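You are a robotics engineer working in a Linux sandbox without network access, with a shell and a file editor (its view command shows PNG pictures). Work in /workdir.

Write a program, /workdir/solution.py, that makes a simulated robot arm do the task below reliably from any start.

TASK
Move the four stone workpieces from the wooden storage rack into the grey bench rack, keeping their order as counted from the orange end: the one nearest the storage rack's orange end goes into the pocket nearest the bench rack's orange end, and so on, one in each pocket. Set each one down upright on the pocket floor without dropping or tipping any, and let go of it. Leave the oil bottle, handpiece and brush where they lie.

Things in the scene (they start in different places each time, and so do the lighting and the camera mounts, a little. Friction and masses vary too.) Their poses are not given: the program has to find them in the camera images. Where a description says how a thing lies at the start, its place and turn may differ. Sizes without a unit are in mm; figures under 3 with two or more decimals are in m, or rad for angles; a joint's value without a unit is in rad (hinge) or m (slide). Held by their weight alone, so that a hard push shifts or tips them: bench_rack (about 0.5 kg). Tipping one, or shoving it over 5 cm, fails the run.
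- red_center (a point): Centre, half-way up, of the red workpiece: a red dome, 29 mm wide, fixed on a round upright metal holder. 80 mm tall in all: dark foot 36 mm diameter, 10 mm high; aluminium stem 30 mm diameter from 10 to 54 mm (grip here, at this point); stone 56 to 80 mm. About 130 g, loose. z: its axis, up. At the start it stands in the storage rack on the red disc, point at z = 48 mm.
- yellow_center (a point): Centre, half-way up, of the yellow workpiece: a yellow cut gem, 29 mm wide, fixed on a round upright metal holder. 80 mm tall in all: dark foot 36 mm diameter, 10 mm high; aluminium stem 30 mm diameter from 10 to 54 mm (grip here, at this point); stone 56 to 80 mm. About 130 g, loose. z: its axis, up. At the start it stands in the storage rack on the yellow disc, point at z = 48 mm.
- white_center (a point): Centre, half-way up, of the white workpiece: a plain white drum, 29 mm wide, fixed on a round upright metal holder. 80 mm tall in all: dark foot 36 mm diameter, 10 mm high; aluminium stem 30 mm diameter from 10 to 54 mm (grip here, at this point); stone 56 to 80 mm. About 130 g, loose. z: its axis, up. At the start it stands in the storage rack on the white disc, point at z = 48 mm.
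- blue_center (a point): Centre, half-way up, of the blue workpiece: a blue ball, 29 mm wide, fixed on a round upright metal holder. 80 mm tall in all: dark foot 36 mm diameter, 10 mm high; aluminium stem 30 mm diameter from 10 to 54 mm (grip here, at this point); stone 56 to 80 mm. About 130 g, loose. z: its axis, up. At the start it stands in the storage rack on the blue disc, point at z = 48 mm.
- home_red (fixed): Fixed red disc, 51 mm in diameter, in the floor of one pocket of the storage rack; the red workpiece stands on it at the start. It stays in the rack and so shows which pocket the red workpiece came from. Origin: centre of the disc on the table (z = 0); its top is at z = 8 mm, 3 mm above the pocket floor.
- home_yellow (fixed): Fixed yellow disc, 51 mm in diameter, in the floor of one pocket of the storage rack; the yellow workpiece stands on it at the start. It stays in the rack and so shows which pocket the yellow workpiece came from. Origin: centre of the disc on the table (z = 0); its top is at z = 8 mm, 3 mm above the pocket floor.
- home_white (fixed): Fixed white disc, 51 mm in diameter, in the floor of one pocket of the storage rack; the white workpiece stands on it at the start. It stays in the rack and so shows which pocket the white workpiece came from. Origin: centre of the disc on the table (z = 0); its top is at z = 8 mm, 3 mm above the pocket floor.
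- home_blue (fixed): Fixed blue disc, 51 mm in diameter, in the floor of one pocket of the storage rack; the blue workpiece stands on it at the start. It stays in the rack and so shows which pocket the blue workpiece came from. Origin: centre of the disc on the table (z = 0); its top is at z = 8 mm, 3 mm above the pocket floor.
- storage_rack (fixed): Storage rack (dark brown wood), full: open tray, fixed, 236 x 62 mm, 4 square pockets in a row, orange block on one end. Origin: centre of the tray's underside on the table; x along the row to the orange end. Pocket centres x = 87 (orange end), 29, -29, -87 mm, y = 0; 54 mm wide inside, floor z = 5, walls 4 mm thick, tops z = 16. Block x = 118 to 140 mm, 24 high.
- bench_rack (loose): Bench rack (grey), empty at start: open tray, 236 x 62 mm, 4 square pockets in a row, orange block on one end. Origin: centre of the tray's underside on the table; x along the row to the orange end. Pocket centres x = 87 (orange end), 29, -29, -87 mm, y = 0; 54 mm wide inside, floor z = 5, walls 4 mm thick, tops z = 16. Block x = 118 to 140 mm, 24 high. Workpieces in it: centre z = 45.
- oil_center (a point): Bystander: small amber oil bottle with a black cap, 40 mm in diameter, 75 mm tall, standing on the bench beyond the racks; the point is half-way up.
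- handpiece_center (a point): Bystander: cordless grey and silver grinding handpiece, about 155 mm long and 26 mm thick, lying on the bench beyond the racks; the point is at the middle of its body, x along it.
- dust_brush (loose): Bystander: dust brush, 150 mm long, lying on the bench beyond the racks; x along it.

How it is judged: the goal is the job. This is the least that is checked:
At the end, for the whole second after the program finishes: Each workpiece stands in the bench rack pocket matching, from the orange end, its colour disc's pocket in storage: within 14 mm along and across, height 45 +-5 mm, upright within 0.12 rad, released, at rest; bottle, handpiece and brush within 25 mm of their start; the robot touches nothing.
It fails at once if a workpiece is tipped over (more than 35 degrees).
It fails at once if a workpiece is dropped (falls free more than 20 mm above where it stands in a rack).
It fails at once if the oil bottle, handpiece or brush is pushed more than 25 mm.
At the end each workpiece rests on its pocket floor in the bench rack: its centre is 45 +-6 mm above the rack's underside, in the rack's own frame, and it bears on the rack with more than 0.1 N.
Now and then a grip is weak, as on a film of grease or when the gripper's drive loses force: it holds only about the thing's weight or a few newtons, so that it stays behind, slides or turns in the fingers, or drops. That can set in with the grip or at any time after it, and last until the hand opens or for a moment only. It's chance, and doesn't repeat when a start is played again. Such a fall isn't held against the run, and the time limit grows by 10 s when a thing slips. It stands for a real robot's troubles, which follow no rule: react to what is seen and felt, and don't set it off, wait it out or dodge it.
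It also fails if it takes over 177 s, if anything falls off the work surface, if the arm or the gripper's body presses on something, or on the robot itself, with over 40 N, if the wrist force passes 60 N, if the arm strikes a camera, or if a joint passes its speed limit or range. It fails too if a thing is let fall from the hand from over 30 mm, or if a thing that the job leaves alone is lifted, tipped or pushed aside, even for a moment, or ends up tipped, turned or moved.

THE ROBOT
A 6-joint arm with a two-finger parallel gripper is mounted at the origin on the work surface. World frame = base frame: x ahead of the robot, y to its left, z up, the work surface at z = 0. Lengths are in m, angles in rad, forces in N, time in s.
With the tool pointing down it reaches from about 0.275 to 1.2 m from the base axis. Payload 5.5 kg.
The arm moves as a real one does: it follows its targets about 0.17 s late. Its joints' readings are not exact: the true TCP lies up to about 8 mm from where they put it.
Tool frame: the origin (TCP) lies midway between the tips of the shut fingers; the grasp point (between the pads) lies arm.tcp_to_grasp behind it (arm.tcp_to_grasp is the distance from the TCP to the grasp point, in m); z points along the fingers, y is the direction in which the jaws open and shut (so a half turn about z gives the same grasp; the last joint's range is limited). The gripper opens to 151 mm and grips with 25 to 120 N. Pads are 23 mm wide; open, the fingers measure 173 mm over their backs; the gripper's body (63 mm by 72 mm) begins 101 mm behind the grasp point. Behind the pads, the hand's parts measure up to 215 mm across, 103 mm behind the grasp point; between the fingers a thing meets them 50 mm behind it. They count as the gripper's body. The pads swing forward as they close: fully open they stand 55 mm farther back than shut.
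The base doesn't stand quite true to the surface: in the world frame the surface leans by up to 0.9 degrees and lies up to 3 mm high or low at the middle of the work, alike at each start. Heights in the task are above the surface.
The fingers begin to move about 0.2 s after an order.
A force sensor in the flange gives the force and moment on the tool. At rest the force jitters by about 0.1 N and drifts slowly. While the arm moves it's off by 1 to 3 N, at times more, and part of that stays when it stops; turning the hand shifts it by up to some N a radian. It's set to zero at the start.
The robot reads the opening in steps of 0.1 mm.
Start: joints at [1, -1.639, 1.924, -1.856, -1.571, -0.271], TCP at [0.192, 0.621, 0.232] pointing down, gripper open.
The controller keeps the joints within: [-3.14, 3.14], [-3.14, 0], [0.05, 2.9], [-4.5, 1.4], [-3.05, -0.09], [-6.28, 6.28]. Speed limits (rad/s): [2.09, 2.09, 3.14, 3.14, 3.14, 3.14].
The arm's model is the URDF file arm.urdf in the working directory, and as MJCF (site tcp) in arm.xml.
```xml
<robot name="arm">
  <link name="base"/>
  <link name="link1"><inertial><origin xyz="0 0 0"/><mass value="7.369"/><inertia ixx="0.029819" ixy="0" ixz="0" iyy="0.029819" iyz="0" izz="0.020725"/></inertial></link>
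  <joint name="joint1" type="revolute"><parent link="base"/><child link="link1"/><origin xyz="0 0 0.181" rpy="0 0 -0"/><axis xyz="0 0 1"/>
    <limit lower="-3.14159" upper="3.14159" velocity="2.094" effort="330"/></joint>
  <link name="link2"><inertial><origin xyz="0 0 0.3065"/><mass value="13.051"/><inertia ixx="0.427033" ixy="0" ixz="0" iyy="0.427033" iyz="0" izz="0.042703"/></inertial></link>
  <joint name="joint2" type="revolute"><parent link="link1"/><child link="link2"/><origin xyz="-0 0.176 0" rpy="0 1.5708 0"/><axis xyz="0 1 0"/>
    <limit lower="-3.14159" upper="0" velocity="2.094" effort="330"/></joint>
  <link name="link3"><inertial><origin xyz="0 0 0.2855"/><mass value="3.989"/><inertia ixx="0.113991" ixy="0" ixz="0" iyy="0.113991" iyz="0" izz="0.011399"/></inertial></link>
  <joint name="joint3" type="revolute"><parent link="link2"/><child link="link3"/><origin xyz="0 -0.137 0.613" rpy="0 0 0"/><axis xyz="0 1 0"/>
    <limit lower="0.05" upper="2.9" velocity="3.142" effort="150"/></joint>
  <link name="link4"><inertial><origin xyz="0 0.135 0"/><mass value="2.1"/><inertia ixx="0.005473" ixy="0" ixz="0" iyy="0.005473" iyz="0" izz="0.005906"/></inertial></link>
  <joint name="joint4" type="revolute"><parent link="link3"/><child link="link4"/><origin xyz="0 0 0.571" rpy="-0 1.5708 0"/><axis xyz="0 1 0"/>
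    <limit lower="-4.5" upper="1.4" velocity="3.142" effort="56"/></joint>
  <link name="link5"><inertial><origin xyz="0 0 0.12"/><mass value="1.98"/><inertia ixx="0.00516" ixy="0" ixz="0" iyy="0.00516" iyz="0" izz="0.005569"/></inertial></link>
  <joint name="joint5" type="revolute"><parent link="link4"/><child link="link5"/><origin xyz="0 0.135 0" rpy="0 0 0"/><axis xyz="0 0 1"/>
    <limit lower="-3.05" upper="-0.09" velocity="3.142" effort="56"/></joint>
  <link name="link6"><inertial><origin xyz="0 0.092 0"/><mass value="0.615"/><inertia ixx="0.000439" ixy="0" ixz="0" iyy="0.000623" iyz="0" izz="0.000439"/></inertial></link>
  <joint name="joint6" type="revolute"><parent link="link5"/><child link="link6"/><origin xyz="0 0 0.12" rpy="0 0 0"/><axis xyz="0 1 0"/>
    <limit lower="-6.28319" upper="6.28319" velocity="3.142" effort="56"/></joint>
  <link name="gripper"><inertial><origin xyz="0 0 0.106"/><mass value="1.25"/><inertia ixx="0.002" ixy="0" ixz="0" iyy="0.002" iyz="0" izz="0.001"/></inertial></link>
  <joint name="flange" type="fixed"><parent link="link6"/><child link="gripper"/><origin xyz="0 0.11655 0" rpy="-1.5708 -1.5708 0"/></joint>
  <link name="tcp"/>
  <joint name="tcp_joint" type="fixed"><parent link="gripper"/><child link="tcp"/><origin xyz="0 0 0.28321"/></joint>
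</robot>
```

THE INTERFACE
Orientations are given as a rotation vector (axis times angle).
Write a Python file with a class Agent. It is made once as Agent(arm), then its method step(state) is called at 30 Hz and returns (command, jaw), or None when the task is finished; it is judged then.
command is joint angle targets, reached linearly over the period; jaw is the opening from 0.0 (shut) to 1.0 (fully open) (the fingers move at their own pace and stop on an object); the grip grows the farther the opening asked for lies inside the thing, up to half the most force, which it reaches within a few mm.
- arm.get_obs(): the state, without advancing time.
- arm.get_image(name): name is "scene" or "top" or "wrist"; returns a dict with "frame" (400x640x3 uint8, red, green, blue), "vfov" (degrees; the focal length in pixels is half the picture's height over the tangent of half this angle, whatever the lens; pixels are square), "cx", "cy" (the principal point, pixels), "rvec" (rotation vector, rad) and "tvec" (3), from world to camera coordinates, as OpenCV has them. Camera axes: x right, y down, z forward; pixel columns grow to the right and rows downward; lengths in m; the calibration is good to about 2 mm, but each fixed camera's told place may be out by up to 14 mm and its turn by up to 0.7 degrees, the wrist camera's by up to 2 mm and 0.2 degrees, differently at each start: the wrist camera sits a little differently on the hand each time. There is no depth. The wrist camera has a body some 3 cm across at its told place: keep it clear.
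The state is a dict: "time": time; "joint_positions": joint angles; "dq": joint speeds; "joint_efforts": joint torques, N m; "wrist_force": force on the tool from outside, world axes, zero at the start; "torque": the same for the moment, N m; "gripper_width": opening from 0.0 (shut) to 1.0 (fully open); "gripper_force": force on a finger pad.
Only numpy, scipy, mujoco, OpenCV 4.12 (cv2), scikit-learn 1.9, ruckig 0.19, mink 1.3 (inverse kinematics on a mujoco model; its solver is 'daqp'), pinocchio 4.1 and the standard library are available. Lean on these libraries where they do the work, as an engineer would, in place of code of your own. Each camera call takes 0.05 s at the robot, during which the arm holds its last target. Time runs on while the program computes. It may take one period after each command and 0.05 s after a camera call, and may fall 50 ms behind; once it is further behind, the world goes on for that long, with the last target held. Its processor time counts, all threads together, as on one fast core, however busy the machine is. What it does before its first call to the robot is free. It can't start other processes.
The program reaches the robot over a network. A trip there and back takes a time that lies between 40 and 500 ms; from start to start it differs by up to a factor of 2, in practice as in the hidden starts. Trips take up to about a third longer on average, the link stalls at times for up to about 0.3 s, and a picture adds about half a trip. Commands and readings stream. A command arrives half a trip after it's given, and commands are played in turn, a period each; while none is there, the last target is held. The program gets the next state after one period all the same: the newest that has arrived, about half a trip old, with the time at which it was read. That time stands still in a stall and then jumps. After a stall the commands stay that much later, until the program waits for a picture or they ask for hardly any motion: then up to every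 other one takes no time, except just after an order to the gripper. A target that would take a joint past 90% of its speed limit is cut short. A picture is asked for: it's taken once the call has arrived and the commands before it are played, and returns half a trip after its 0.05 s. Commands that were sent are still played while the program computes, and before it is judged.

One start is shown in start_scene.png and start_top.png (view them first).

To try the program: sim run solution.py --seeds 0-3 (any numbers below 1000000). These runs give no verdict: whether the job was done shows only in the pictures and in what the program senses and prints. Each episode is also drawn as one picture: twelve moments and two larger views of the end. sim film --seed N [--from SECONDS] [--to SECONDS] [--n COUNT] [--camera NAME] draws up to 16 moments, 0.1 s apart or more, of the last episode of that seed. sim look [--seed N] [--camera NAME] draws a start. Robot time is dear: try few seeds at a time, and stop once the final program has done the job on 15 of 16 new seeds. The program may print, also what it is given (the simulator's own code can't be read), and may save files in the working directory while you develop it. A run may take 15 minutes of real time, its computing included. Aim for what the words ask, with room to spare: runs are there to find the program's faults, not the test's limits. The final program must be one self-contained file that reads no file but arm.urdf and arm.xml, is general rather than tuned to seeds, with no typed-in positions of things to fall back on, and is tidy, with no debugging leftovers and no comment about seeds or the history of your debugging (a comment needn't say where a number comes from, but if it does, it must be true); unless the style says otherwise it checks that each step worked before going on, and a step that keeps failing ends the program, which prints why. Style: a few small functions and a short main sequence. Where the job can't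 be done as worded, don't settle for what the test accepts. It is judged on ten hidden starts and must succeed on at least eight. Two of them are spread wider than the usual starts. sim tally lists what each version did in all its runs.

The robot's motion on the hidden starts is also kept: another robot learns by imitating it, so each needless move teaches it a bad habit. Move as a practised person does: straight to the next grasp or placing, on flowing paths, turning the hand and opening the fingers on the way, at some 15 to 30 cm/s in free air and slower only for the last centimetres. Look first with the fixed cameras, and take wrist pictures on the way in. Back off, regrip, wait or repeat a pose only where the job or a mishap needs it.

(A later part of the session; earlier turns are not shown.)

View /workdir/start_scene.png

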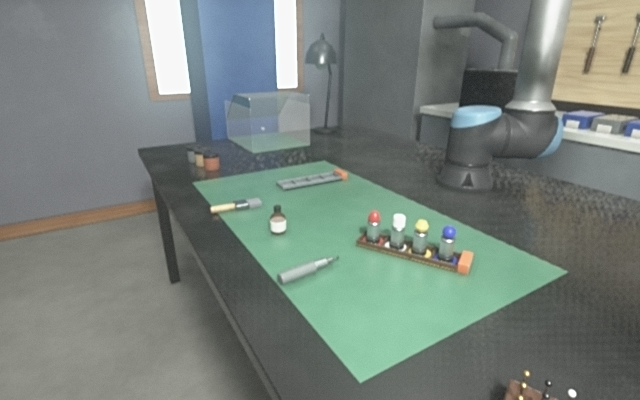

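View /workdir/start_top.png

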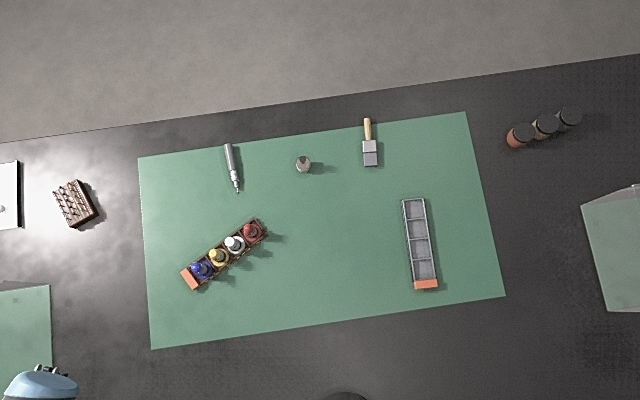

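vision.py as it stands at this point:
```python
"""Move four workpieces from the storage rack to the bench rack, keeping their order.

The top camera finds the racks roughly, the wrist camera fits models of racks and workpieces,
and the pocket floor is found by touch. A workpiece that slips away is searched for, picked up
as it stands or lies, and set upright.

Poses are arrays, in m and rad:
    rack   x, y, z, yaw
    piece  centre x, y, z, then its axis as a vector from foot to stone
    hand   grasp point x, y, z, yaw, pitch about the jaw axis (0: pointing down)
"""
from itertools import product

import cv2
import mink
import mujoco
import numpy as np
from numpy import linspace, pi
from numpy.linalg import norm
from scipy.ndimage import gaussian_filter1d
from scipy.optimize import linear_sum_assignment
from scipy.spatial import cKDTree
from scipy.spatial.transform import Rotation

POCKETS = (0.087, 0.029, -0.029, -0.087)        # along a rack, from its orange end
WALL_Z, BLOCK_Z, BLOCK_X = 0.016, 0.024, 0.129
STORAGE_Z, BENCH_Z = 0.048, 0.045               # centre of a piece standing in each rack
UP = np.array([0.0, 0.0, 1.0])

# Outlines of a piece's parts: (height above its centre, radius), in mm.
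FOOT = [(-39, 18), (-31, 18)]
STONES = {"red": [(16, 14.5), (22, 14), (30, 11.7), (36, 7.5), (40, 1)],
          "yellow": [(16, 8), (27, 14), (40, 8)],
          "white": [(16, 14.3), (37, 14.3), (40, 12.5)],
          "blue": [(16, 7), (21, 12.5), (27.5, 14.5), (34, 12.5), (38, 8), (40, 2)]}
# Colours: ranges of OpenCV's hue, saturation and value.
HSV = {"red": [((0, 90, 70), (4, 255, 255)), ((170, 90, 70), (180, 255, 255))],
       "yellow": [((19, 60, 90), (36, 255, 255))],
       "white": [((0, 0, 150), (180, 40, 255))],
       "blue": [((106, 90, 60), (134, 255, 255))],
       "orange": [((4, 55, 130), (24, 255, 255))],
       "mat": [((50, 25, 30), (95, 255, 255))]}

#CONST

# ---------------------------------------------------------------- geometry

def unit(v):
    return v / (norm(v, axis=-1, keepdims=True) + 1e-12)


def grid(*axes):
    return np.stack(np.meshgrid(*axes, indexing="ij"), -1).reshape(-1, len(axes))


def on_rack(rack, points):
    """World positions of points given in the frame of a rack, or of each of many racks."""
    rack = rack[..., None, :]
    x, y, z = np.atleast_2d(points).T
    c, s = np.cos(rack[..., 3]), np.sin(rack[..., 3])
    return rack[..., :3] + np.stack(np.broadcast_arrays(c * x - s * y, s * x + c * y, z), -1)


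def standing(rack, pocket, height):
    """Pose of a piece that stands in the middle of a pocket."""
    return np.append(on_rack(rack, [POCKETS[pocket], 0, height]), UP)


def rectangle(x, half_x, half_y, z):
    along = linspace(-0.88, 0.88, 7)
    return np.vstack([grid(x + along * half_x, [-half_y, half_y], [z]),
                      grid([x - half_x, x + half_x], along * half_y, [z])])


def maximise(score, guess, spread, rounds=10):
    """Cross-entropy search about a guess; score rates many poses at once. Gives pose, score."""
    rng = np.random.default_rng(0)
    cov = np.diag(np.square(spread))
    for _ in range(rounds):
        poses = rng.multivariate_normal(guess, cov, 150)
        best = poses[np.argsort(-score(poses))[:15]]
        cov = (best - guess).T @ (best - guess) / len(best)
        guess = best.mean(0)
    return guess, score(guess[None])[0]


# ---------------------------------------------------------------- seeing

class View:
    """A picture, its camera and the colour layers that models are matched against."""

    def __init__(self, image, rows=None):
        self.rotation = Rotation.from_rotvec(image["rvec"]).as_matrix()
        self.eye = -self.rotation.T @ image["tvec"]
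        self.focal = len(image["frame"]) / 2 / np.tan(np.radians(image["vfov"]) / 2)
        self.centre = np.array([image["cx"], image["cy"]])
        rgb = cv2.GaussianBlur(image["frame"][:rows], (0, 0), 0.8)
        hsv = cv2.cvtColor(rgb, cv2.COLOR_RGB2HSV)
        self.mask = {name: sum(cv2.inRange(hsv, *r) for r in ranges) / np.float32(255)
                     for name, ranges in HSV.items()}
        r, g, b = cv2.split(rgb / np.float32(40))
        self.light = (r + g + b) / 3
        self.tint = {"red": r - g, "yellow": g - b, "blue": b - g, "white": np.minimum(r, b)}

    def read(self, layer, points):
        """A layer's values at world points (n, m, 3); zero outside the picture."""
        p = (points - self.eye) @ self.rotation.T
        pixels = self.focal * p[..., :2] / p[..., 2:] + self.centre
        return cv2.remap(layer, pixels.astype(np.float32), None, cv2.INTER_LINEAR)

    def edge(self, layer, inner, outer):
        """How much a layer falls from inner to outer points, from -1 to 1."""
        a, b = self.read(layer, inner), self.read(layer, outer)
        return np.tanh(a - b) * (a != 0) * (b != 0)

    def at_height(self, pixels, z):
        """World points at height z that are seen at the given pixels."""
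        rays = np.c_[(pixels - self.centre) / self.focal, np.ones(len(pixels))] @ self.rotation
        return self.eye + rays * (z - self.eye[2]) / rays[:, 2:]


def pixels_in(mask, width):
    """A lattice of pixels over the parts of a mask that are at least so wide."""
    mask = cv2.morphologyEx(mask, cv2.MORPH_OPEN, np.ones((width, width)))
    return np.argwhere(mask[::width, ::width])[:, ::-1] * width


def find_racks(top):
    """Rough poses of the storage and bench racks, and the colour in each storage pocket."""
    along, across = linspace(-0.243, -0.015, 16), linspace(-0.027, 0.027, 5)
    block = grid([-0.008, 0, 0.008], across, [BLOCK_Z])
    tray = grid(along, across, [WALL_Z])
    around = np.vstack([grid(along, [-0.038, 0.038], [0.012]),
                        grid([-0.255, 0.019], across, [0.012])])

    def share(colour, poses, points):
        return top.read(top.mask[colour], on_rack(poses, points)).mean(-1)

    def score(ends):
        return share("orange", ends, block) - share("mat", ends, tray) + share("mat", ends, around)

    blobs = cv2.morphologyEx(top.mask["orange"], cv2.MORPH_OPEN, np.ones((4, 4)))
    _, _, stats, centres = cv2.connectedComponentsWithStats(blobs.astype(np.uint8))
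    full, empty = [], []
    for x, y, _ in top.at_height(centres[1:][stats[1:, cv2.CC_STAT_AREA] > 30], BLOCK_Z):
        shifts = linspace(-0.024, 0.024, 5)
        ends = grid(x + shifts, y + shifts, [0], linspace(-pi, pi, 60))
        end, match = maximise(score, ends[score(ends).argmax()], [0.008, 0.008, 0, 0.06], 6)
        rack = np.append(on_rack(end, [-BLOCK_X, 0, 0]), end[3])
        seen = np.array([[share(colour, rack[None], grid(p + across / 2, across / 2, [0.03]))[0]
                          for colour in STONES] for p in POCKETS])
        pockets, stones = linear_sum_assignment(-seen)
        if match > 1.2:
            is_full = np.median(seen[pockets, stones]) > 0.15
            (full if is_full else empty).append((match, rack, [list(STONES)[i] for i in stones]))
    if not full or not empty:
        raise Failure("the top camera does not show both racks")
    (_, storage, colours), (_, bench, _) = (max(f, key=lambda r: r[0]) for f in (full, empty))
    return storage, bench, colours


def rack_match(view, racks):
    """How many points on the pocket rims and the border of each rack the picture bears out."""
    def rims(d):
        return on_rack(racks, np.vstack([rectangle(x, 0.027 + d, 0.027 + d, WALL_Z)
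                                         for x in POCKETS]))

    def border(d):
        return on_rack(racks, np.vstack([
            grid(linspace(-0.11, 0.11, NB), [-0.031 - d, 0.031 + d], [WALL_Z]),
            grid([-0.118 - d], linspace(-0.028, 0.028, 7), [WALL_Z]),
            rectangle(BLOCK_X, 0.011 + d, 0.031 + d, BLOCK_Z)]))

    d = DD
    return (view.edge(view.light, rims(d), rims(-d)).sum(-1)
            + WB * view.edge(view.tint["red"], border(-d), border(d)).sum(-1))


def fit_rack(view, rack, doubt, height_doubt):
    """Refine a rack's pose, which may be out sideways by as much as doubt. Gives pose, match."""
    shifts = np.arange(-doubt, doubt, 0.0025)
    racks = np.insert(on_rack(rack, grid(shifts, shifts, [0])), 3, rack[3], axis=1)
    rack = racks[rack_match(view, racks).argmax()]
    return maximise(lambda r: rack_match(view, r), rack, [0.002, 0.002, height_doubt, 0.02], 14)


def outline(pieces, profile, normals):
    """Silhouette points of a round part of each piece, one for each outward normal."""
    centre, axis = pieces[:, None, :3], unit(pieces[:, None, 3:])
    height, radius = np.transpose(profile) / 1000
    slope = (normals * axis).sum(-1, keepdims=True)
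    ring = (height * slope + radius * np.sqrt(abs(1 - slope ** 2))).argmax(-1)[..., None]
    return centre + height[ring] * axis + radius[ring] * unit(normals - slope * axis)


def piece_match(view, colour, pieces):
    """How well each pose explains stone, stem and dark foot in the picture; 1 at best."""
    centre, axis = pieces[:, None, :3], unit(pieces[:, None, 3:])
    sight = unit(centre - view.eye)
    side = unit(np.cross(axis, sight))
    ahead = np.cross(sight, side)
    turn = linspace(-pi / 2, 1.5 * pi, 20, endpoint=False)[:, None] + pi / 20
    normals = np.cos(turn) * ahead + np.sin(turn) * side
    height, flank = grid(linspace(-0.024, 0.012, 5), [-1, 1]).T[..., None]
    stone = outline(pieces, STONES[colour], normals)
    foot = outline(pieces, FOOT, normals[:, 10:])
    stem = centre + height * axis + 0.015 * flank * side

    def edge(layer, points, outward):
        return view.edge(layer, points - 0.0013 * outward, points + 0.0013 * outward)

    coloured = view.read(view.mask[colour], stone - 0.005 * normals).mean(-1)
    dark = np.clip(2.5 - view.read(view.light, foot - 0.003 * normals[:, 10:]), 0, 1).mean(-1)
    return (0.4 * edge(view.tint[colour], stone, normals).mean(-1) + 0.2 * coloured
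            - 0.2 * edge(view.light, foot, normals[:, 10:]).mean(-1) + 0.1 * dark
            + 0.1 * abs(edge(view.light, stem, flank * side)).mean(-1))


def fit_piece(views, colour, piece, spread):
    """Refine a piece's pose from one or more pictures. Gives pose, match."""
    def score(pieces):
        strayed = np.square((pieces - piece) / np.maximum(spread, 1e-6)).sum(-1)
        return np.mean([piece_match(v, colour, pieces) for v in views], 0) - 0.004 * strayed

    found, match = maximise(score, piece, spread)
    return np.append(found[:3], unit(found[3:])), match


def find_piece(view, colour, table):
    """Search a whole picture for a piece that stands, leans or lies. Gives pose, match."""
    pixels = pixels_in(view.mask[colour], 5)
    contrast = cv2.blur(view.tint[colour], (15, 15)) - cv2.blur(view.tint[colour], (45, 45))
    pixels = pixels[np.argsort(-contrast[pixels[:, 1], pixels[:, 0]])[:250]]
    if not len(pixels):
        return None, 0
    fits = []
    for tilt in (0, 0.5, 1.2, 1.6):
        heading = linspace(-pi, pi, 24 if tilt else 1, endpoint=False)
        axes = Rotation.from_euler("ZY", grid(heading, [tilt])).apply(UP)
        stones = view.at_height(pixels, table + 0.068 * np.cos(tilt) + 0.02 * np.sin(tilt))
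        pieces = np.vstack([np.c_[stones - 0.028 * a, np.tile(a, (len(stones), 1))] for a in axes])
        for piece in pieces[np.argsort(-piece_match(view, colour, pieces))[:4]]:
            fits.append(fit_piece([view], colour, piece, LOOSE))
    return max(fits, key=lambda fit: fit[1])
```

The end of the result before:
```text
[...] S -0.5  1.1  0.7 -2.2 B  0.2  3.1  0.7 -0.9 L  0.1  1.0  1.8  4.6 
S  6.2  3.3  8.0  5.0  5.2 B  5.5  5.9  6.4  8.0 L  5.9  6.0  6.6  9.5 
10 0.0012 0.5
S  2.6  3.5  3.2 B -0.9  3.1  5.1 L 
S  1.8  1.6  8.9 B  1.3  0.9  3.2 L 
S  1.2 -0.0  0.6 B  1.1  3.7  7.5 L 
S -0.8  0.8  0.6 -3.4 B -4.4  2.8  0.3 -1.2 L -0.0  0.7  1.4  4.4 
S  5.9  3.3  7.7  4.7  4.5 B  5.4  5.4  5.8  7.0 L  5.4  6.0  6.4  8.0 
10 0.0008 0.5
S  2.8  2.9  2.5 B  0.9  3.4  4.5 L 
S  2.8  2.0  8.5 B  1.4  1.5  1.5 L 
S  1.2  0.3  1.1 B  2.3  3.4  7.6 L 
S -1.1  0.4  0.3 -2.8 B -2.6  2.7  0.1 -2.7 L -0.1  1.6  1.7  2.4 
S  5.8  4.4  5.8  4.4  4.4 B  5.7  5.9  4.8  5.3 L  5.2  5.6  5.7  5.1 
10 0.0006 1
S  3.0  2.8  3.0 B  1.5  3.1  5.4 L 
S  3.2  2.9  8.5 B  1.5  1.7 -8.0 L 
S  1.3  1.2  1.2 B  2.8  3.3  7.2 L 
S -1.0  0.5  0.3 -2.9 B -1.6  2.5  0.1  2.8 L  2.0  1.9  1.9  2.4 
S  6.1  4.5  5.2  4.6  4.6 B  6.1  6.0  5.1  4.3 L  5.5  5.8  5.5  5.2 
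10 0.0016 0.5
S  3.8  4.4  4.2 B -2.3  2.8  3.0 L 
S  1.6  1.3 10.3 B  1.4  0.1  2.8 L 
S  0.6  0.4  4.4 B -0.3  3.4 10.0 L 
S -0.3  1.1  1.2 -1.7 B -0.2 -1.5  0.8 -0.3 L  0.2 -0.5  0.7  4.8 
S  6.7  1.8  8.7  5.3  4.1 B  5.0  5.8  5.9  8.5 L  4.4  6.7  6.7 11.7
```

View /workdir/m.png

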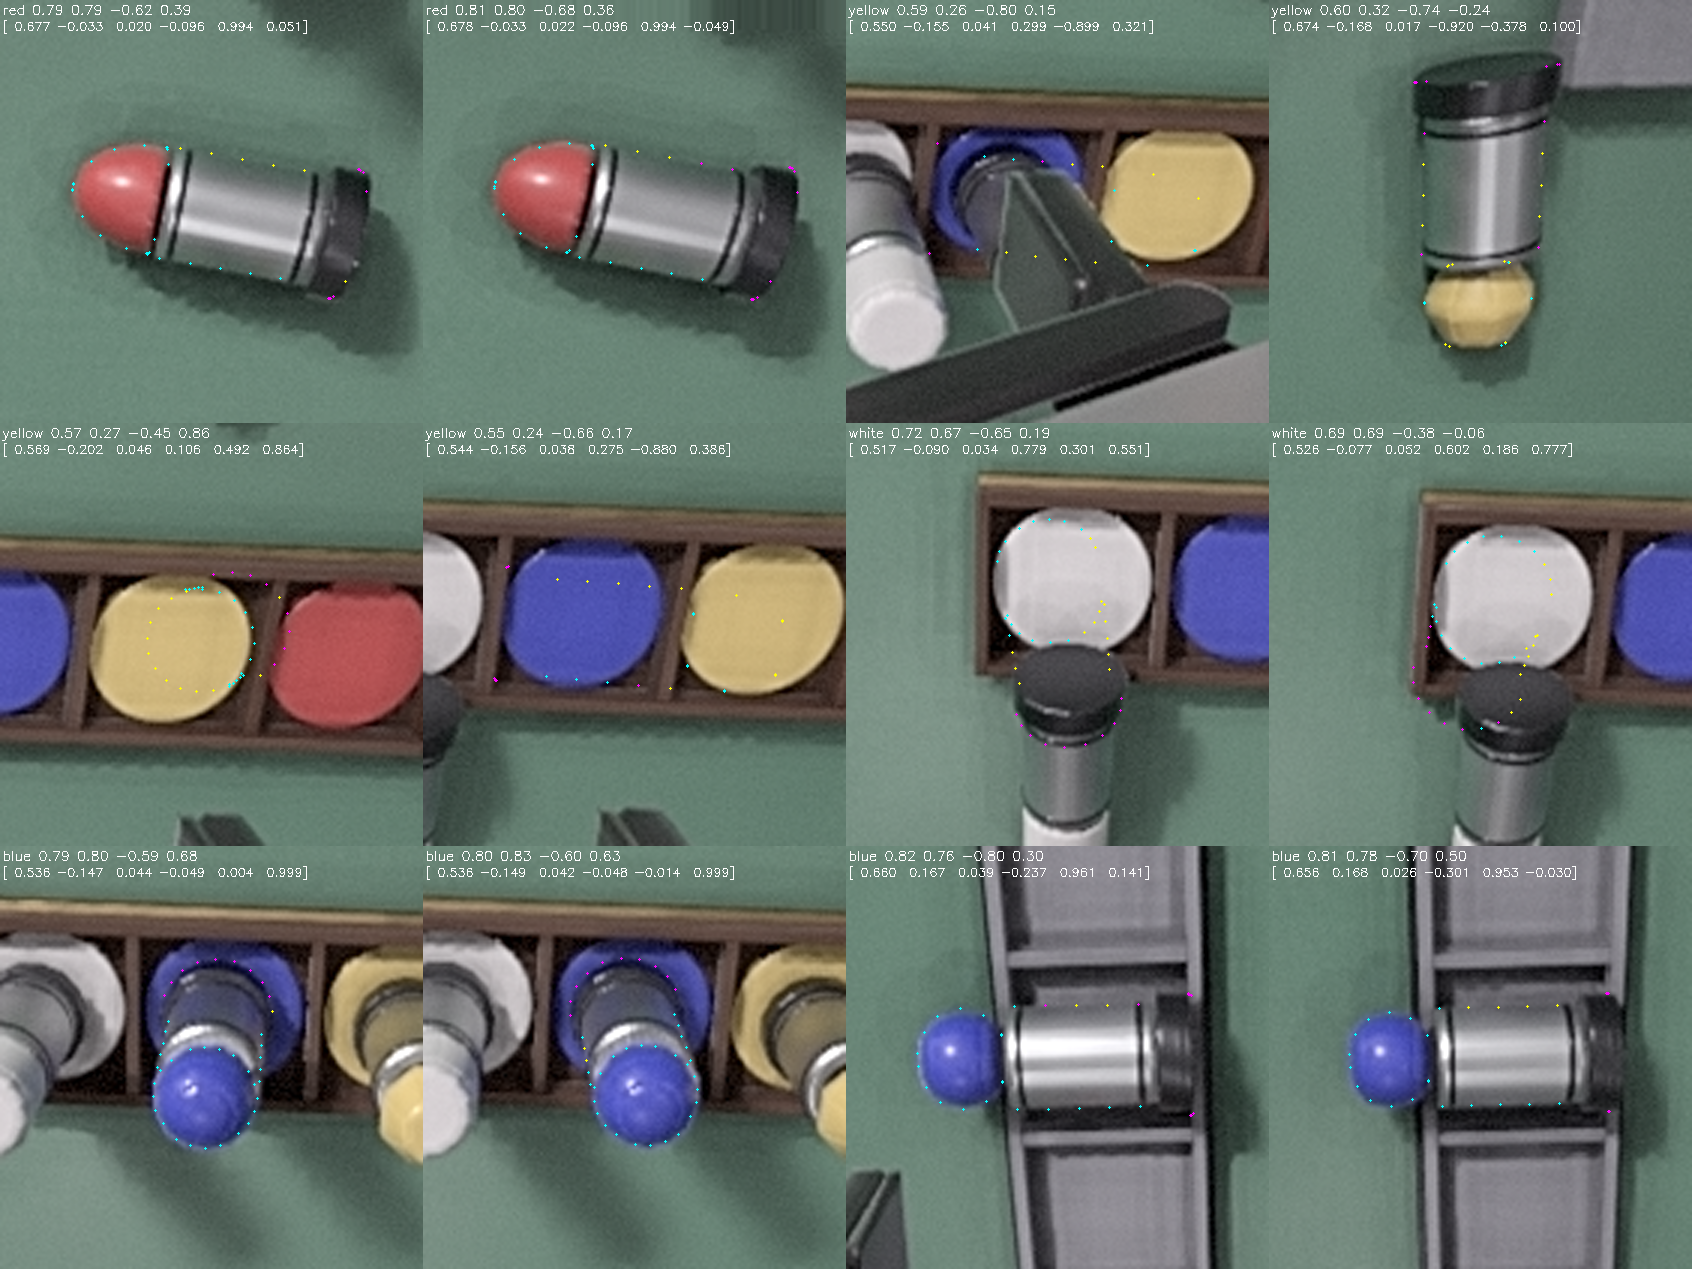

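```bash
cd /workdir; python - <<'E'
s=open('vision.py').read()
s=s.replace('NB','12').replace('d = DD','d = 0.0008').replace('WB','0.7')
s=s.replace('"yellow": g - b','"yellow": r - b')
s=s.replace('''#CONST
''','''PERIOD = 1 / 30
FAST, VERTICAL, SLOW, CREEP = 0.28, 0.2, 0.08, 0.003    # m/s
TURN_RATES = np.array([1.3, 0.7])               # yaw, pitch; rad/s
WIDE, OPEN, SQUEEZE = 0.151, 0.054, 0.0285      # openings; SQUEEZE grips the stem with about 20 N
PAD_SWING = 0.0015                              # how far back the pads stand on a stem
CARRY_Z, LOOK_Z = 0.14, 0.16                    # grasp point above the table
HOVER = 0.055                                   # last look, above the set-down
OPEN_ROWS, LOADED_ROWS = 300, 180               # wrist picture rows that the hand leaves clear
TOUCH = 3.5                                     # N
RACK_MATCH, PIECE_MATCH = 18, 0.55              # least match to believe a fit
TRIES = 4

# Doubt about a piece's pose: upright in a pocket, held (it may slide or swing), and fallen.
UPRIGHT = [0.003, 0.003, 0, 0, 0, 0]
HELD = [0.0015, 0.0015, 0.02, 0.1, 0.1, 0]
LOOSE = [0.004, 0.004, 0.007, 0.15, 0.15, 0.15]


class Failure(Exception):
    """A step that cannot be made to work."""

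''')
s=s.replace('''        self.rotation = Rot''','''        self.image = image
        self.rotation = Rot''')
a=s.index('    coloured = view.read');b=s.index('def fit_piece')
s=s[:a]+'''    def coloured(margin):
        return view.read(view.mask[colour], stone + margin * normals).mean(-1)

    front = np.sin(turn[2:8]) * side + np.cos(turn[2:8]) * np.cross(axis, side)
    collar = view.edge(view.tint["white"], centre + 0.014 * (axis + front),
                       centre - 0.035 * axis + 0.018 * front)
    dark = np.clip(2.5 - view.read(view.light, foot - 0.003 * normals[:, 10:]), 0, 1)
    return (0.35 * edge(view.tint[colour], stone, normals).mean(-1)
            + 0.2 * coloured(-0.005) - 0.1 * coloured(0.005) + 0.1 * collar.mean(-1)
            - 0.15 * edge(view.light, foot, normals[:, 10:]).mean(-1) + 0.1 * dark.mean(-1)
            + 0.1 * abs(edge(view.light, stem, flank * side)).mean(-1))


'''+s[b:]
s=s.replace('''def find_piece(view, colour, table):
    """Search a whole picture for a piece that stands, leans or lies. Gives pose, match."""
    pixels = pixels_in(view.mask[colour], 5)
''','''def find_piece(view, colour, disc):
    """Search a picture for a piece that stands, leans or lies, passing over its bare disc."""
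    table = disc[2] - DISC_Z
    pixels = pixels_in(view.mask[colour], 5)
    face = disc + grid(*[linspace(-0.016, 0.016, 9)] * 2, [0])
    if view.read(view.mask[colour], face[None]).mean() > 0.9:
        pixels = pixels[norm(view.at_height(pixels, disc[2]) - disc, axis=1) > 0.028]
''').replace('WALL_Z, BLOCK_Z, BLOCK_X = 0.016','DISC_Z, WALL_Z, BLOCK_Z, BLOCK_X = 0.008, 0.016')
s=s.replace('''def rack_match''','''def find_clutter(top, racks):
    """Points that cover the other things on the mat, all taken to be as tall as the bottle."""
    gaps = cv2.morphologyEx(top.mask["mat"], cv2.MORPH_BLACKHAT, np.ones((31, 31)))
    points = top.at_height(pixels_in(gaps, 3), BLOCK_Z)
    rows = np.vstack([on_rack(r, grid(linspace(-0.1, 0.12, 12), [0], [BLOCK_Z])) for r in racks])
    return points[cKDTree(rows).query(points)[0] > 0.047] + (0.075 - BLOCK_Z) * UP


def rack_match''')
s=s.replace('''def rectangle''','''def is_at(piece, goal):
    """Whether a piece stands on the floor of the pocket that has goal at its middle."""
    return norm(piece[:2] - goal[:2]) < 0.011 and abs(piece[2] - goal[2]) < 0.007 < piece[5] - 0.98


def axes_of(hand):
    """Rotation matrix of the tool in a hand pose."""
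    return Rotation.from_euler("ZYX", [hand[3], hand[4], pi]).as_matrix()


def raised(hand, height):
    return hand + [0, 0, height, 0, 0]


def nearest_turn(angle, to, step=2 * pi):
    """The angle, give or take whole steps, nearest to another that the last joint can reach."""
    to = np.clip(to, step / 2 - 5, 5 - step / 2)
    return to + (angle - to + step / 2) % step - step / 2


def rectangle''').replace("    return norm(piece[:2] - goal[:2]) < 0.011 and abs(piece[2] - goal[2]) < 0.007 < piece[5] - 0.98","    off = piece - goal\n    return norm(off[:2]) < 0.011 and abs(off[2]) < 0.007 and norm(off[3:]) < 0.15")
s+='''

# ---------------------------------------------------------------- planning

# The hand's underside in the tool frame, from the grasp point: pads, links, body and camera.
HAND = np.vstack([
    grid([-0.012, 0, 0.012], [-0.037, -0.027, -0.018, 0.018, 0.027, 0.037], [0.018, 0, -0.02]),
    grid([-0.02, 0, 0.02], linspace(-0.055, 0.055, 9), [-0.05, -0.07, -0.09]),
    grid([-0.035, 0.035], linspace(-0.05, 0.05, 7), [-0.11, -0.13, -0.15]),
    grid([0.1, 0.12], [0, 0.015, 0.03], [-0.185, -0.205])])


def lack_of_room(hands, tops):
    """How far each hand pose must rise to clear tops, the top points of things on the table."""
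    points = np.array([h[:3] + HAND @ axes_of(h).T for h in hands])
    near = cKDTree(tops[:, :2]).query(points[..., :2], 4, distance_upper_bound=0.008)[1]
    heights = np.append(tops[:, 2], -1)[near].max(-1)
    return np.maximum(heights + 0.003 - points[..., 2], 0).max(-1)


def within_reach(hand):
    """Whether a tilted hand keeps the wrist off the table and well away from the base."""
    wrist = hand[:3] - 0.38 * axes_of(hand)[:, 2]
    return abs(hand[4]) < 1.15 and 0.3 + 0.06 * abs(hand[4]) < norm(wrist[:2]) < 1.15


def grasps(piece, yaw_now, table):
    """Hand poses whose jaws close across a piece's stem, however it stands or lies."""
    if piece[5] > np.cos(0.2):
        turns = [(yaw_now + turn, 0) for turn in linspace(-pi / 2, pi / 2, 13)]
    else:
        heading, tilt = np.arctan2(piece[4], piece[3]), np.arccos(piece[5])
        turns = [(nearest_turn(heading + flip, yaw_now), np.cos(flip) * share * tilt)
                 for flip, share in product((0, pi), (0.3, 0.4, 0.5, 0.6, 0.7))]
    hands = [np.array([*piece[:2], max(piece[2], table + 0.025), *turn]) for turn in turns]
    return [hand for hand in hands if within_reach(hand)]


def in_hand(piece, origin, axes):
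    """A piece's pose in the tool frame once the jaws have centred it."""
    centre, axis = np.array([piece[:3] - origin, piece[3:]]) @ axes * [1, 0, 1]
    return np.append(centre, unit(axis))


def placing(held, goal, yaw, tops):
    """The hand pose that stands a held piece at goal, at the yaw given if there is room.

    Gives pose, cost."""
    pitch = -np.arctan2(held[3], -held[5])
    turns = linspace(-pi, pi, 8, endpoint=False) if abs(pitch) > 0.2 else np.zeros(1)
    hands = np.array([[0, 0, 0, nearest_turn(yaw + turn, yaw), pitch] for turn in turns])
    hands[:, :3] = [goal[:3] - axes_of(hand) @ held[:3] for hand in hands]
    costs = lack_of_room(hands, tops) + 0.001 * abs(turns) + [not within_reach(h) for h in hands]
    return hands[costs.argmin()], costs.min()


def detour(start, end, tall):
    """Via poses of the shortest way that does not carry a piece right over tall points."""
    ahead = (end - start) * min(0.045 / norm((end - start)[:2]), 0.4)
    aside = np.append(unit(ahead[:2])[::-1] * [-1, 1], np.zeros(3))
    tree = cKDTree(tall[:, :2])

    def cost(vias):
        corners = np.array([start, *vias, end])[:, :2]
        gap = tree.query(linspace(corners[:-1], corners[1:], 30), distance_upper_bound=0.03)[0]
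        return norm(np.diff(corners, axis=0), axis=1).sum() + 10 * max(0.03 - gap.min(), 0)

    offsets = product(linspace(-0.07, 0.07, 7), repeat=2)
    return min(([start + ahead + a * aside, end - ahead + b * aside] for a, b in offsets), key=cost)


def trajectory(start, legs):
    """Hand poses, one a period, along legs of (pose, speed), with ends and corners eased."""
    poses = np.array([start] + [pose for pose, _ in legs])
    steps = np.diff(poses, axis=0)
    spans = np.maximum(norm(steps[:, :3], axis=1) / [speed for _, speed in legs],
                       (abs(steps[:, 3:]) / TURN_RATES).max(1))
    ticks, ease = np.append(0, np.cumsum(spans)) / PERIOD, 7
    sharp = [np.interp(np.arange(1 - ease, ticks[-1] + ease + 1), ticks, p) for p in poses.T]
    return gaussian_filter1d(sharp, 3.2, mode="nearest", radius=ease).T


# ---------------------------------------------------------------- robot

class Robot:
    """Arm, gripper and senses. Its motions are generators that yield one command a period."""

    def __init__(self, arm):
        self.ik = mink.Configuration(mujoco.MjModel.from_xml_path("arm.xml"))
        self.fk = mink.Configuration(self.ik.model)
        self.task = mink.FrameTask("tcp", "site", position_cost=1.0, orientation_cost=1.0)
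        self.arm, self.state, self.opening = arm, arm.get_obs(), WIDE
        self.tip = arm.tcp_to_grasp + PAD_SWING
        self.ik.update(self.state["joint_positions"])
        origin, axes = self.measured()
        self.pose = np.array([*origin, np.arctan2(axes[1, 0], axes[0, 0]), 0])
        view = self.look()
        self.mount = view.rotation @ (origin - view.eye), view.rotation @ axes

    def measured(self):
        """Grasp point and tool axes by the latest joint readings."""
        self.fk.update(self.state["joint_positions"])
        tcp = self.fk.get_transform_frame_to_world("tcp", "site").as_matrix()
        return tcp[:3, 3] - self.tip * tcp[:3, 2], tcp[:3, :3]

    def look(self, rows=None):
        return View(self.arm.get_image("wrist"), rows)

    def hand_in(self, view):
        """Grasp point and tool axes at the moment of a wrist picture."""
        return view.eye + view.rotation.T @ self.mount[0], view.rotation.T @ self.mount[1]

    def width(self):
        return self.state["gripper_width"] * WIDE

    def empty(self):
        return self.width() < SQUEEZE + 0.0003 and self.state["gripper_force"] < 0.2

    def command(self, pose):
        self.pose, axes = pose, axes_of(pose)
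        self.task.set_target(mink.SE3.from_rotation_and_translation(
            mink.SO3.from_matrix(axes), pose[:3] + self.tip * axes[:, 2]))
        for _ in range(2):
            self.ik.integrate_inplace(mink.solve_ik(self.ik, [self.task], 1.0, "daqp", 1e-6), 1.0)
        return self.ik.q.copy(), self.opening / WIDE

    def move(self, legs, until=lambda: False):
        """Follow legs of (pose, speed). Brakes early and gives True once until() holds."""
        step = np.zeros(5)
        for pose in trajectory(self.pose, legs):
            if until():
                while norm(step) > 0.0004:
                    step *= 0.7
                    yield self.command(self.pose + step)
                return True
            step = pose - self.pose
            yield self.command(pose)
        return False

    def lower(self, pose, above, below):
        """Go down to a pose, creeping from so far above to so far below it. True on touch."""
        rest = self.state["wrist_force"][2]
        legs = [(raised(pose, above + 0.02), VERTICAL), (raised(pose, above), SLOW),
                (raised(pose, -below), CREEP)]
        stopped = yield from self.move(
            legs, lambda: self.state["wrist_force"][2] > rest + TOUCH or self.empty())
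        if stopped:
            self.pose = raised(self.pose, min(self.measured()[0][2] - self.pose[2], 0.003))
        return stopped

    def fingers_set(self):
        """Hold still until the fingers have reached their opening or a stem."""
        for _ in range(round(2.5 / PERIOD)):
            if abs(self.width() - self.opening) < (0.002 if self.opening < OPEN else 0.02):
                return True
            yield self.command(self.pose)
        return False


# ---------------------------------------------------------------- the job

class Agent:
    def __init__(self, arm):
        cv2.setNumThreads(1)
        self.robot = Robot(arm)
        self.script = self.run()
        self.unsure = set()         # pieces that a mishap may have moved
        self.floor_error = None     # felt less seen height of the last pocket floor

    def step(self, state):
        self.robot.state = state
        try:
            return next(self.script, None)
        except Failure as why:
            print(f"Stopped: {why}.")
            return None

    def run(self):
        to_do = yield from self.survey()
        for _ in range(TRIES):
            for k in to_do:
                yield from self.transfer(k)
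            to_do = yield from self.inspect()
            if not to_do:
                print("All four workpieces stand in the bench rack.")
                return
        raise Failure("the workpieces are not all seen in their pockets")

    def transfer(self, k):
        """Bring piece k, counted from the orange end, into pocket k of the bench rack."""
        for _ in range(TRIES):
            if k in self.unsure:
                yield from self.search(k)
            if is_at(self.pieces[k], self.goal(k)):
                return
            if (yield from self.pick(k)) and (yield from self.set_down(k)):
                yield from self.release(k)
                return
            print(f"The {self.colours[k]} workpiece is not in the hand; looking for it.")
            self.pieces[k][:2] = self.robot.measured()[0][:2]
            self.unsure = set(range(4))
        raise Failure(f"the {self.colours[k]} workpiece keeps escaping the grip")

    def survey(self):
        """Find the racks, looking closer on the way to the first piece. Gives the work order."""
        robot, top = self.robot, View(self.robot.arm.get_image("top"))
        rough, self.bench, self.colours = find_racks(top)
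        self.clutter = find_clutter(top, (rough, self.bench))
        self.storage_yaw = nearest_turn(rough[3], robot.pose[3], pi)
        self.bench_yaw = nearest_turn(self.bench[3], self.storage_yaw, pi)
        # Filling the bench rack towards the wrist camera keeps its empty pockets in view.
        order = [3, 2, 1, 0] if np.cos(self.bench_yaw - self.bench[3]) > 0 else [0, 1, 2, 3]
        first = standing(rough, order[0], LOOK_Z)
        yield from robot.move([(np.array([*first[:3], self.storage_yaw, 0]), FAST)])
        view = robot.look(OPEN_ROWS)
        self.storage, match = fit_rack(view, rough, 0.042, 0.005)
        if match < RACK_MATCH:
            raise Failure("the wrist camera does not show the storage rack")
        self.table = self.storage[2]
        self.bench[:3] += self.storage[:3] - rough[:3]
        self.clutter += self.storage[:3] - rough[:3]
        self.pieces = [self.home(k) for k in range(4)]
        for k in order:
            self.see_standing(view, k, self.home(k))
        return order

    def pick(self, k):
        """Grip a piece and note how it sits in the hand. False if the jaws miss it."""
        robot, piece = self.robot, self.pieces[k]
        self.as_planned = is_at(piece, self.home(k))
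        robot.opening = OPEN
        if self.as_planned:
            hand = np.array([*piece[:3], self.storage_yaw, 0])
            yield from robot.move(self.way_to(raised(hand, 0.012)) + [(hand, SLOW)])
        else:
            hand = self.best_grasp(k)
            yield from robot.move(self.way_to(raised(hand, HOVER)))
            if (yield from robot.lower(hand, 0.012, 0)):
                yield from robot.move([(raised(robot.pose, 0.005), SLOW)])
        robot.opening = SQUEEZE
        yield robot.command(robot.pose)
        if self.as_planned:
            self.see_standing(robot.look(), k, piece)
        self.held = in_hand(self.pieces[k], robot.pose[:3], axes_of(robot.pose))
        return (yield from robot.fingers_set()) and not robot.empty()

    def set_down(self, k):
        """Carry the held piece over and lower it onto its pocket floor. False if it is lost."""
        robot = self.robot
        for _ in range(TRIES):
            hand = self.place_pose(k)
            if (yield from robot.move(self.way_to(raised(hand, HOVER), k), robot.empty)):
                return False
            view = robot.look()
            self.see_bench(View(view.image, LOADED_ROWS))
            self.see_held(view, k)
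            hand = self.place_pose(k)
            if norm((hand - robot.pose)[3:]) > 0.2 or hand[2] > robot.pose[2] - 0.02:
                continue
            sure = self.as_planned and self.floor_error is not None
            touched = yield from robot.lower(hand, 0.002 if sure else 0.005, 0.008)
            if robot.empty():
                return False
            early = robot.pose[2] - hand[2]
            if touched and self.as_planned and abs(early) < (0.003 if sure else 0.007):
                self.floor_error = (self.floor_error or 0) + early
                return True
            if is_at(self.see_held(robot.look(), k), self.goal(k)):
                return True
        raise Failure(f"the {self.colours[k]} workpiece does not reach its pocket floor")

    def release(self, k):
        self.robot.opening = OPEN
        if not (yield from self.robot.fingers_set()):
            raise Failure("the gripper does not open")
        self.pieces[k] = self.goal(k)

    def inspect(self):
        """Withdraw to where the whole bench rack is in view. Gives the pieces not seen in it."""
        robot = self.robot
        above = np.array([*self.bench[:2], self.table + LOOK_Z, self.bench_yaw, 0])
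        yield from robot.move(self.way_to(above))
        view = robot.look()
        self.unsure = {k for k in range(4) if not self.see_standing(view, k, self.goal(k))}
        return sorted(self.unsure)

    def search(self, k):
        """Find a piece again: first from above where it was last, then from higher up."""
        robot, colour, last = self.robot, self.colours[k], self.pieces[k]
        yaw = self.storage_yaw if is_at(last, self.home(k)) else robot.pose[3]
        robot.opening = OPEN
        for ahead, height in ((0, LOOK_Z), (0, 0.25), (0.2, 0.25), (-0.2, 0.25)):
            spot = last[:2] + ahead * np.array([np.cos(yaw), np.sin(yaw)])
            spot = unit(spot) * max(norm(spot), 0.35)
            yield from robot.move(self.way_to(np.array([*spot, self.table + height, yaw, 0])))
            view = robot.look(OPEN_ROWS)
            if any(self.see_standing(view, k, at) for at in (self.home(k), self.goal(k))):
                return
            robot.opening = WIDE
            piece, match = find_piece(view, colour, standing(self.storage, k, DISC_Z)[:3])
            if match > PIECE_MATCH:
                self.pieces[k] = piece
                yield from robot.move(self.way_to(self.overhead(self.best_grasp(k))))
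                self.pieces[k], match = fit_piece([view, robot.look()], colour, piece, LOOSE)
                if match > PIECE_MATCH:
                    return
        raise Failure(f"the {colour} workpiece is nowhere to be seen")

    def see_standing(self, view, k, at):
        """Whether a piece is seen upright in the pocket with the given middle; notes where."""
        piece, match = fit_piece([view], self.colours[k], at, UPRIGHT)
        seen = match > PIECE_MATCH and is_at(piece, at)
        if seen:
            self.pieces[k] = piece
        return seen

    def see_bench(self, view):
        """Correct the bench rack's pose; its height only until a floor has been felt."""
        first = self.floor_error is None
        bench, match = fit_rack(view, self.bench, *((0.024, 0.005) if first else (0.01, 0)))
        if match > RACK_MATCH:
            self.bench = bench
        elif first:
            raise Failure("the wrist camera does not show the bench rack")

    def see_held(self, view, k):
        """Note whether the held piece has slid or turned in the fingers. Gives its pose."""
        origin, axes = self.robot.hand_in(view)
        expected = np.append(origin + axes @ self.held[:3], axes @ self.held[3:])
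        piece, match = max((fit_piece([view], self.colours[k], expected - [0, 0, slid, 0, 0, 0], HELD)
                            for slid in (0, 0.03)), key=lambda fit: fit[1])
        off = piece - expected
        if match > PIECE_MATCH and (norm(off[:3]) > 0.005 or norm(off[3:]) > 0.07):
            self.held, self.as_planned = in_hand(piece, origin, axes), False
        return piece

    def home(self, k):
        return standing(self.storage, k, STORAGE_Z)

    def goal(self, k):
        return standing(self.bench, k, BENCH_Z)

    def tops(self, k):
        """Top points of everything on the table but piece k."""
        rack = np.vstack([rectangle(x, 0.029, 0.029, WALL_Z) for x in POCKETS]
                         + [rectangle(BLOCK_X, 0.009, 0.029, BLOCK_Z)])
        cap = unit(grid([-1, 0, 1], [-1, 0, 1], [0])) * 0.014 + 0.015 * UP
        others = [p[:3] + h * p[3:] + cap for i, p in enumerate(self.pieces) if i != k
                  for h in (-0.026, 0, 0.026)]
        return np.vstack([self.clutter, on_rack(self.storage, rack), on_rack(self.bench, rack),
                          *others])

    def place_pose(self, k):
        hand, cost = placing(self.held, self.goal(k), self.bench_yaw, self.tops(k))
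        if cost >= 1:
            raise Failure(f"the {self.colours[k]} workpiece has turned too far in the fingers")
        return raised(hand, self.floor_error or 0)

    def best_grasp(self, k):
        """The grasp of a stray piece that leaves most room to pick it up and to set it down."""
        piece, tops, yaw = self.pieces[k], self.tops(k), self.robot.pose[3]
        options = []
        for hand in grasps(piece, yaw, self.table):
            lack = lack_of_room([hand], tops)[0]
            held = in_hand(piece, hand[:3], axes_of(hand))
            place, cost = placing(held, self.goal(k), self.bench_yaw, tops)
            cost += lack + 0.001 * abs(hand[3] - yaw) + 0.004 * (hand[4] ** 2 + place[4] ** 2)
            options.append((cost, raised(hand, lack)))
        cost, hand = min(options, key=lambda option: option[0], default=(1, None))
        if cost >= 1:
            raise Failure(f"the {self.colours[k]} workpiece lies where it cannot be stood up")
        return hand

    def overhead(self, hand):
        return raised(hand, max(self.table + CARRY_Z - hand[2], 0))

    def way_to(self, hand, carried=None):
        """Legs up, over and down to a pose; a carried piece is kept from above tall things."""
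        here = self.robot.pose
        if norm((hand - here)[:2]) < 0.008 and norm((hand - here)[3:]) < 0.2:
            return [(hand, VERTICAL)]
        start, end, vias = self.overhead(here), self.overhead(hand), []
        if carried is not None:
            tops = self.tops(carried)
            vias = detour(start, end, tops[tops[:, 2] > self.table + 0.06])
        return [(start, VERTICAL)] + [(pose, FAST) for pose in vias + [end]] + [(hand, VERTICAL)]
'''
open('solution.py','w').write(s)
E
cat > hook.py <<'E'

import pickle as _pk
FAULT=None
_A=Agent
_ev=[]
def _wrap(name,fmt):
    f=globals()[name]
    def g(*a,**k):
        _d.append(1);r=f(*a,**k);_d.pop()
        if not _d:_ev.append('%.1f im%d %s %s'%(_S[0]['time'] if _S[0] else 0,len(_ims)-1,name,fmt(a,r)))
        return r
    globals()[name]=g
_d=[];_S=[None];_ims=[]
_n=lambda x:np.round(np.asarray(x)*1e3,1).tolist()
_wrap('fit_rack',lambda a,r:(_n(r[0]-a[1]),round(float(r[1]))))
_wrap('fit_piece',lambda a,r:(a[1],'U' if a[3] is UPRIGHT else 'H' if a[3] is HELD else 'L',_n(r[0]-a[2]),round(float(r[1]),2)))
_wrap('find_piece',lambda a,r:(a[1],r[0] is not None and _n(r[0]),round(float(r[1]),2)))
class _Arm:
    def __init__(s,a): s.a=a;s.tcp_to_grasp=a.tcp_to_grasp;s.get_obs=a.get_obs
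    def get_image(s,n): im=s.a.get_image(n);_ims.append(im);return im
class Agent(_A):
    def __init__(s,arm): _ims.clear();_ev.clear();super().__init__(_Arm(arm));s.log=[];s.t0=None;s.n=0;s.rng=None;s.hit=set()
    def set_down(s,k):
        if FAULT:
            if s.rng is None: s.rng=np.random.default_rng(int(s.storage[3]*10+100)+FAULT[3]);s.which=s.rng.permutation(4)[:FAULT[0]]
            if k in s.which and k not in s.hit:
                s.hit.add(k);s.t0=s.n+int(s.rng.uniform(*FAULT[1])*30);s.dur=int(s.rng.choice(FAULT[2]));print('inject',s.colours[k],'at',round(s.robot.state['time'],1),'+',round((s.t0-s.n)/30,2),s.dur)
        r=yield from super().set_down(k);s.t0=None
        _ev.append('%.1f set_down %s %s planned=%s fe=%s pose=%s'%(s.robot.state['time'],s.colours[k],r,s.as_planned,s.floor_error and _n(s.floor_error),_n(s.robot.pose)))
        if not s.as_planned: print(_ev[-1])
        return r
    def step(s,st):
        _S[0]=st;r=None;s.n+=1
        try:
            r=super().step(st)
            if r is not None and s.t0 is not None and s.t0<=s.n<s.t0+s.dur: r=(r[0],.0302/WIDE)
            s.log.append((dict(st),s.robot.pose.copy(),s.robot.opening))
            return r
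        finally:
            if r is None:
                f='d/r_%d.pkl'%(int(_ims[-1]['frame'].sum())%1000000);print(f)
                _pk.dump(dict(ims=_ims,log=s.log,ev=_ev,**{k:getattr(s,k,None) for k in('storage','bench','colours','pieces','clutter')}),open(f,'wb'))
E
cat > ev.py <<'E'
import pickle,sys
for n in sys.argv[1:]: print(n);print('\n'.join(pickle.load(open('d/r_%s.pkl'%n,'rb'))['ev']))
E
cat solution.py hook.py > dev.py; sim run dev.py --seeds 6-7; python ev.py $(ls d | sed -n 's/r_\(.*\).pkl/\1/p')
```

```text
seed 6: ran (44.15 s, 0.15 s of it while the program computed)
  peaks (forces smoothed over 0.04 s; joint_speed as a share of its limit): {'wrist_N': 10.95, 'joint_speed': 0.3}
  printed:
    The yellow workpiece is not in the hand; looking for it.
    All four workpieces stand in the bench rack.
    d/r_117705.pkl
seed 7: ran (44.81 s, 0.31 s of it while the program computed)
  peaks (forces smoothed over 0.04 s; joint_speed as a share of its limit): {'wrist_N': 20.14, 'joint_speed': 0.31}
  printed:
    All four workpieces stand in the bench rack.
    d/r_698247.pkl
seed 6 drawn, picture: /workdir/pics/film_20_6.png
seed 7 drawn, picture: /workdir/pics/film_20_7.png
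2 run
117705
3.4 im2 fit_rack ([9.7, 7.9, 7.5, 3.9], 54)
3.4 im2 fit_piece ('white', 'U', [-0.2, 0.1, 0.0, 0.0, 0.0, -0.0], 0.88)
3.4 im2 fit_piece ('blue', 'U', [0.4, -2.3, 0.0, 0.0, 0.0, -0.0], 0.72)
3.4 im2 fit_piece ('yellow', 'U', [-0.9, -1.2, 0.0, 0.0, 0.0, -0.0], 0.51)
3.4 im2 fit_piece ('red', 'U', [0.0, 0.0, 0.0, 0.0, 0.0, -0.0], 0.1)
5.2 im3 fit_piece ('white', 'U', [-0.8, 0.3, 0.0, 0.0, 0.0, 0.0], 0.9)
8.1 im4 fit_rack ([-3.9, -3.5, -0.1, 13.3], 46)
8.1 im4 fit_piece ('white', 'H', [1.4, -0.4, -1.2, -13.3, 59.7, -1.8], 0.9)
8.1 im4 fit_piece ('white', 'H', [1.4, -0.5, 28.4, -11.5, 57.5, -1.7], 0.89)
10.9 set_down white True planned=True fe=0.7 pose=[734.1, -171.4, 53.1, 2069.0, 0.0]
14.3 im5 fit_piece ('blue', 'U', [0.1, 0.5, 0.0, 0.0, 0.0, 0.0], 0.83)
17.1 im6 fit_rack ([0.5, 0.4, 0.0, 2.4], 45)
17.1 im6 fit_piece ('blue', 'H', [1.2, -0.8, -0.9, -20.4, 24.7, -0.5], 0.86)
17.1 im6 fit_piece ('blue', 'H', [1.3, -1.1, 28.6, -18.6, 23.8, -0.4], 0.85)
19.3 set_down blue True planned=True fe=0.7 pose=[706.0, -120.0, 53.1, 2069.0, 0.0]
22.7 im7 fit_piece ('yellow', 'U', [0.3, 0.1, 0.0, 0.0, 0.0, -0.0], 0.89)
24.5 set_down yellow False planned=True fe=0.7 pose=[618.9, 186.3, 148.6, 2305.6, 0.0]
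25.0 im8 fit_piece ('yellow', 'U', [1.7, 0.5, 0.0, 0.0, 0.0, -0.0], 0.77)
26.6 im9 fit_piece ('yellow', 'U', [-0.7, 0.6, 0.0, 0.0, 0.0, 0.0], 0.91)
29.5 im10 fit_rack ([0.6, 0.7, 0.0, 1.4], 33)
29.5 im10 fit_piece ('yellow', 'H', [0.8, 0.4, 2.2, -20.1, 27.7, -0.6], 0.85)
29.5 im10 fit_piece ('yellow', 'H', [1.6, -0.5, 28.4, -11.1, 13.9, -0.1], 0.84)
31.5 set_down yellow True planned=True fe=0.7 pose=[678.4, -69.3, 53.2, 2069.0, 0.0]
34.2 im11 fit_piece ('red', 'U', [1.1, 4.4, 0.0, 0.0, 0.0, -0.0], 0.6)
35.7 im12 fit_piece ('red', 'U', [-0.8, 0.7, 0.0, 0.0, 0.0, 0.0], 0.78)
38.5 im13 fit_rack ([2.4, 1.0, 0.0, 19.0], 13)
38.5 im13 fit_piece ('red', 'H', [0.9, -1.1, -3.1, -26.9, 22.4, -0.6], 0.83)
38.5 im13 fit_piece ('red', 'H', [1.2, -1.6, 25.6, -23.3, 18.4, -0.4], 0.82)
40.7 set_down red True planned=True fe=0.8 pose=[649.9, -19.0, 53.2, 2069.0, 0.0]
42.4 im14 fit_piece ('white', 'U', [1.3, -2.9, 0.0, 0.0, 0.0, -0.0], 0.83)
42.4 im14 fit_piece ('blue', 'U', [0.9, -1.6, 0.0, 0.0, 0.0, -0.0], 0.82)
42.4 im14 fit_piece ('yellow', 'U', [0.9, -0.4, 0.0, 0.0, 0.0, -0.0], 0.8)
42.4 im14 fit_piece ('red', 'U', [-0.2, -0.1, 0.0, 0.0, 0.0, -0.0], 0.66)
698247
4.3 im2 fit_rack ([4.2, -0.8, 4.6, 1.4], 37)
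4.3 im2 fit_piece ('yellow', 'U', [-1.8, -0.2, -0.0, 0.0, 0.0, -0.0], 0.8)
4.3 im2 fit_piece ('blue', 'U', [-2.9, -2.2, -0.0, 0.0, 0.0, -0.0], 0.83)
4.3 im2 fit_piece ('red', 'U', [1.4, -1.3, -0.0, 0.0, 0.0, -0.0], 0.22)
4.3 im2 fit_piece ('white', 'U', [0.0, 0.0, -0.0, 0.0, 0.0, -0.0], 0.1)
5.9 im3 fit_piece ('yellow', 'U', [-0.4, 0.3, 0.0, 0.0, 0.0, 0.0], 0.88)
8.6 im4 fit_rack ([2.5, 5.5, -0.5, -2.7], 44)
8.6 im4 fit_piece ('yellow', 'H', [0.3, 0.0, 0.6, -13.5, 14.3, -0.2], 0.87)
8.6 im4 fit_piece ('yellow', 'H', [0.3, 0.0, 30.4, -13.9, 14.6, -0.2], 0.86)
12.4 set_down yellow True planned=True fe=-1.5 pose=[520.3, 121.5, 47.7, 2029.4, 0.0]
15.9 im5 fit_piece ('blue', 'U', [-0.9, 0.8, 0.0, 0.0, 0.0, 0.0], 0.87)
19.3 im6 fit_rack ([0.2, 0.9, 0.0, -1.4], 45)
19.3 im6 fit_piece ('blue', 'H', [0.5, -1.0, 0.3, -5.2, 11.0, -0.1], 0.88)
19.3 im6 fit_piece ('blue', 'H', [0.4, -0.9, 30.4, -5.8, 10.9, -0.1], 0.87)
21.4 set_down blue True planned=True fe=-1.8 pose=[495.2, 174.2, 47.3, 2029.4, 0.0]
25.1 im7 fit_piece ('red', 'U', [0.4, -0.6, -0.0, 0.0, 0.0, -0.0], 0.8)
28.8 im8 fit_rack ([0.6, 0.9, 0.0, 1.0], 41)
28.8 im8 fit_piece ('red', 'H', [0.6, -1.2, -3.2, -6.5, -24.1, -0.3], 0.87)
28.8 im8 fit_piece ('red', 'H', [0.6, -1.4, 26.4, -5.7, -24.8, -0.3], 0.86)
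31.0 set_down red True planned=True fe=-2.3 pose=[469.7, 228.2, 46.8, 2029.4, 0.0]
35.1 im9 fit_piece ('white', 'U', [-5.1, -2.0, -0.0, 0.0, 0.0, -0.0], 0.86)
39.1 im10 fit_rack ([-0.1, 3.1, 0.0, 5.0], 22)
39.1 im10 fit_piece ('white', 'H', [0.0, 0.4, -1.0, -31.7, 33.0, -1.0], 0.9)
39.1 im10 fit_piece ('white', 'H', [-0.0, 0.4, 29.1, -33.5, 32.9, -1.1], 0.89)
41.3 set_down white True planned=True fe=-2.8 pose=[442.8, 285.1, 46.4, 2029.4, 0.0]
43.0 im11 fit_piece ('white', 'U', [-1.3, 1.3, -0.0, 0.0, 0.0, -0.0], 0.82)
43.0 im11 fit_piece ('red', 'U', [0.3, -2.8, -0.0, 0.0, 0.0, -0.0], 0.77)
43.0 im11 fit_piece ('blue', 'U', [-0.2, -3.4, -0.0, 0.0, 0.0, -0.0], 0.81)
43.0 im11 fit_piece ('yellow', 'U', [0.0, -3.9, -0.0, 0.0, 0.0, -0.0], 0.75)
```

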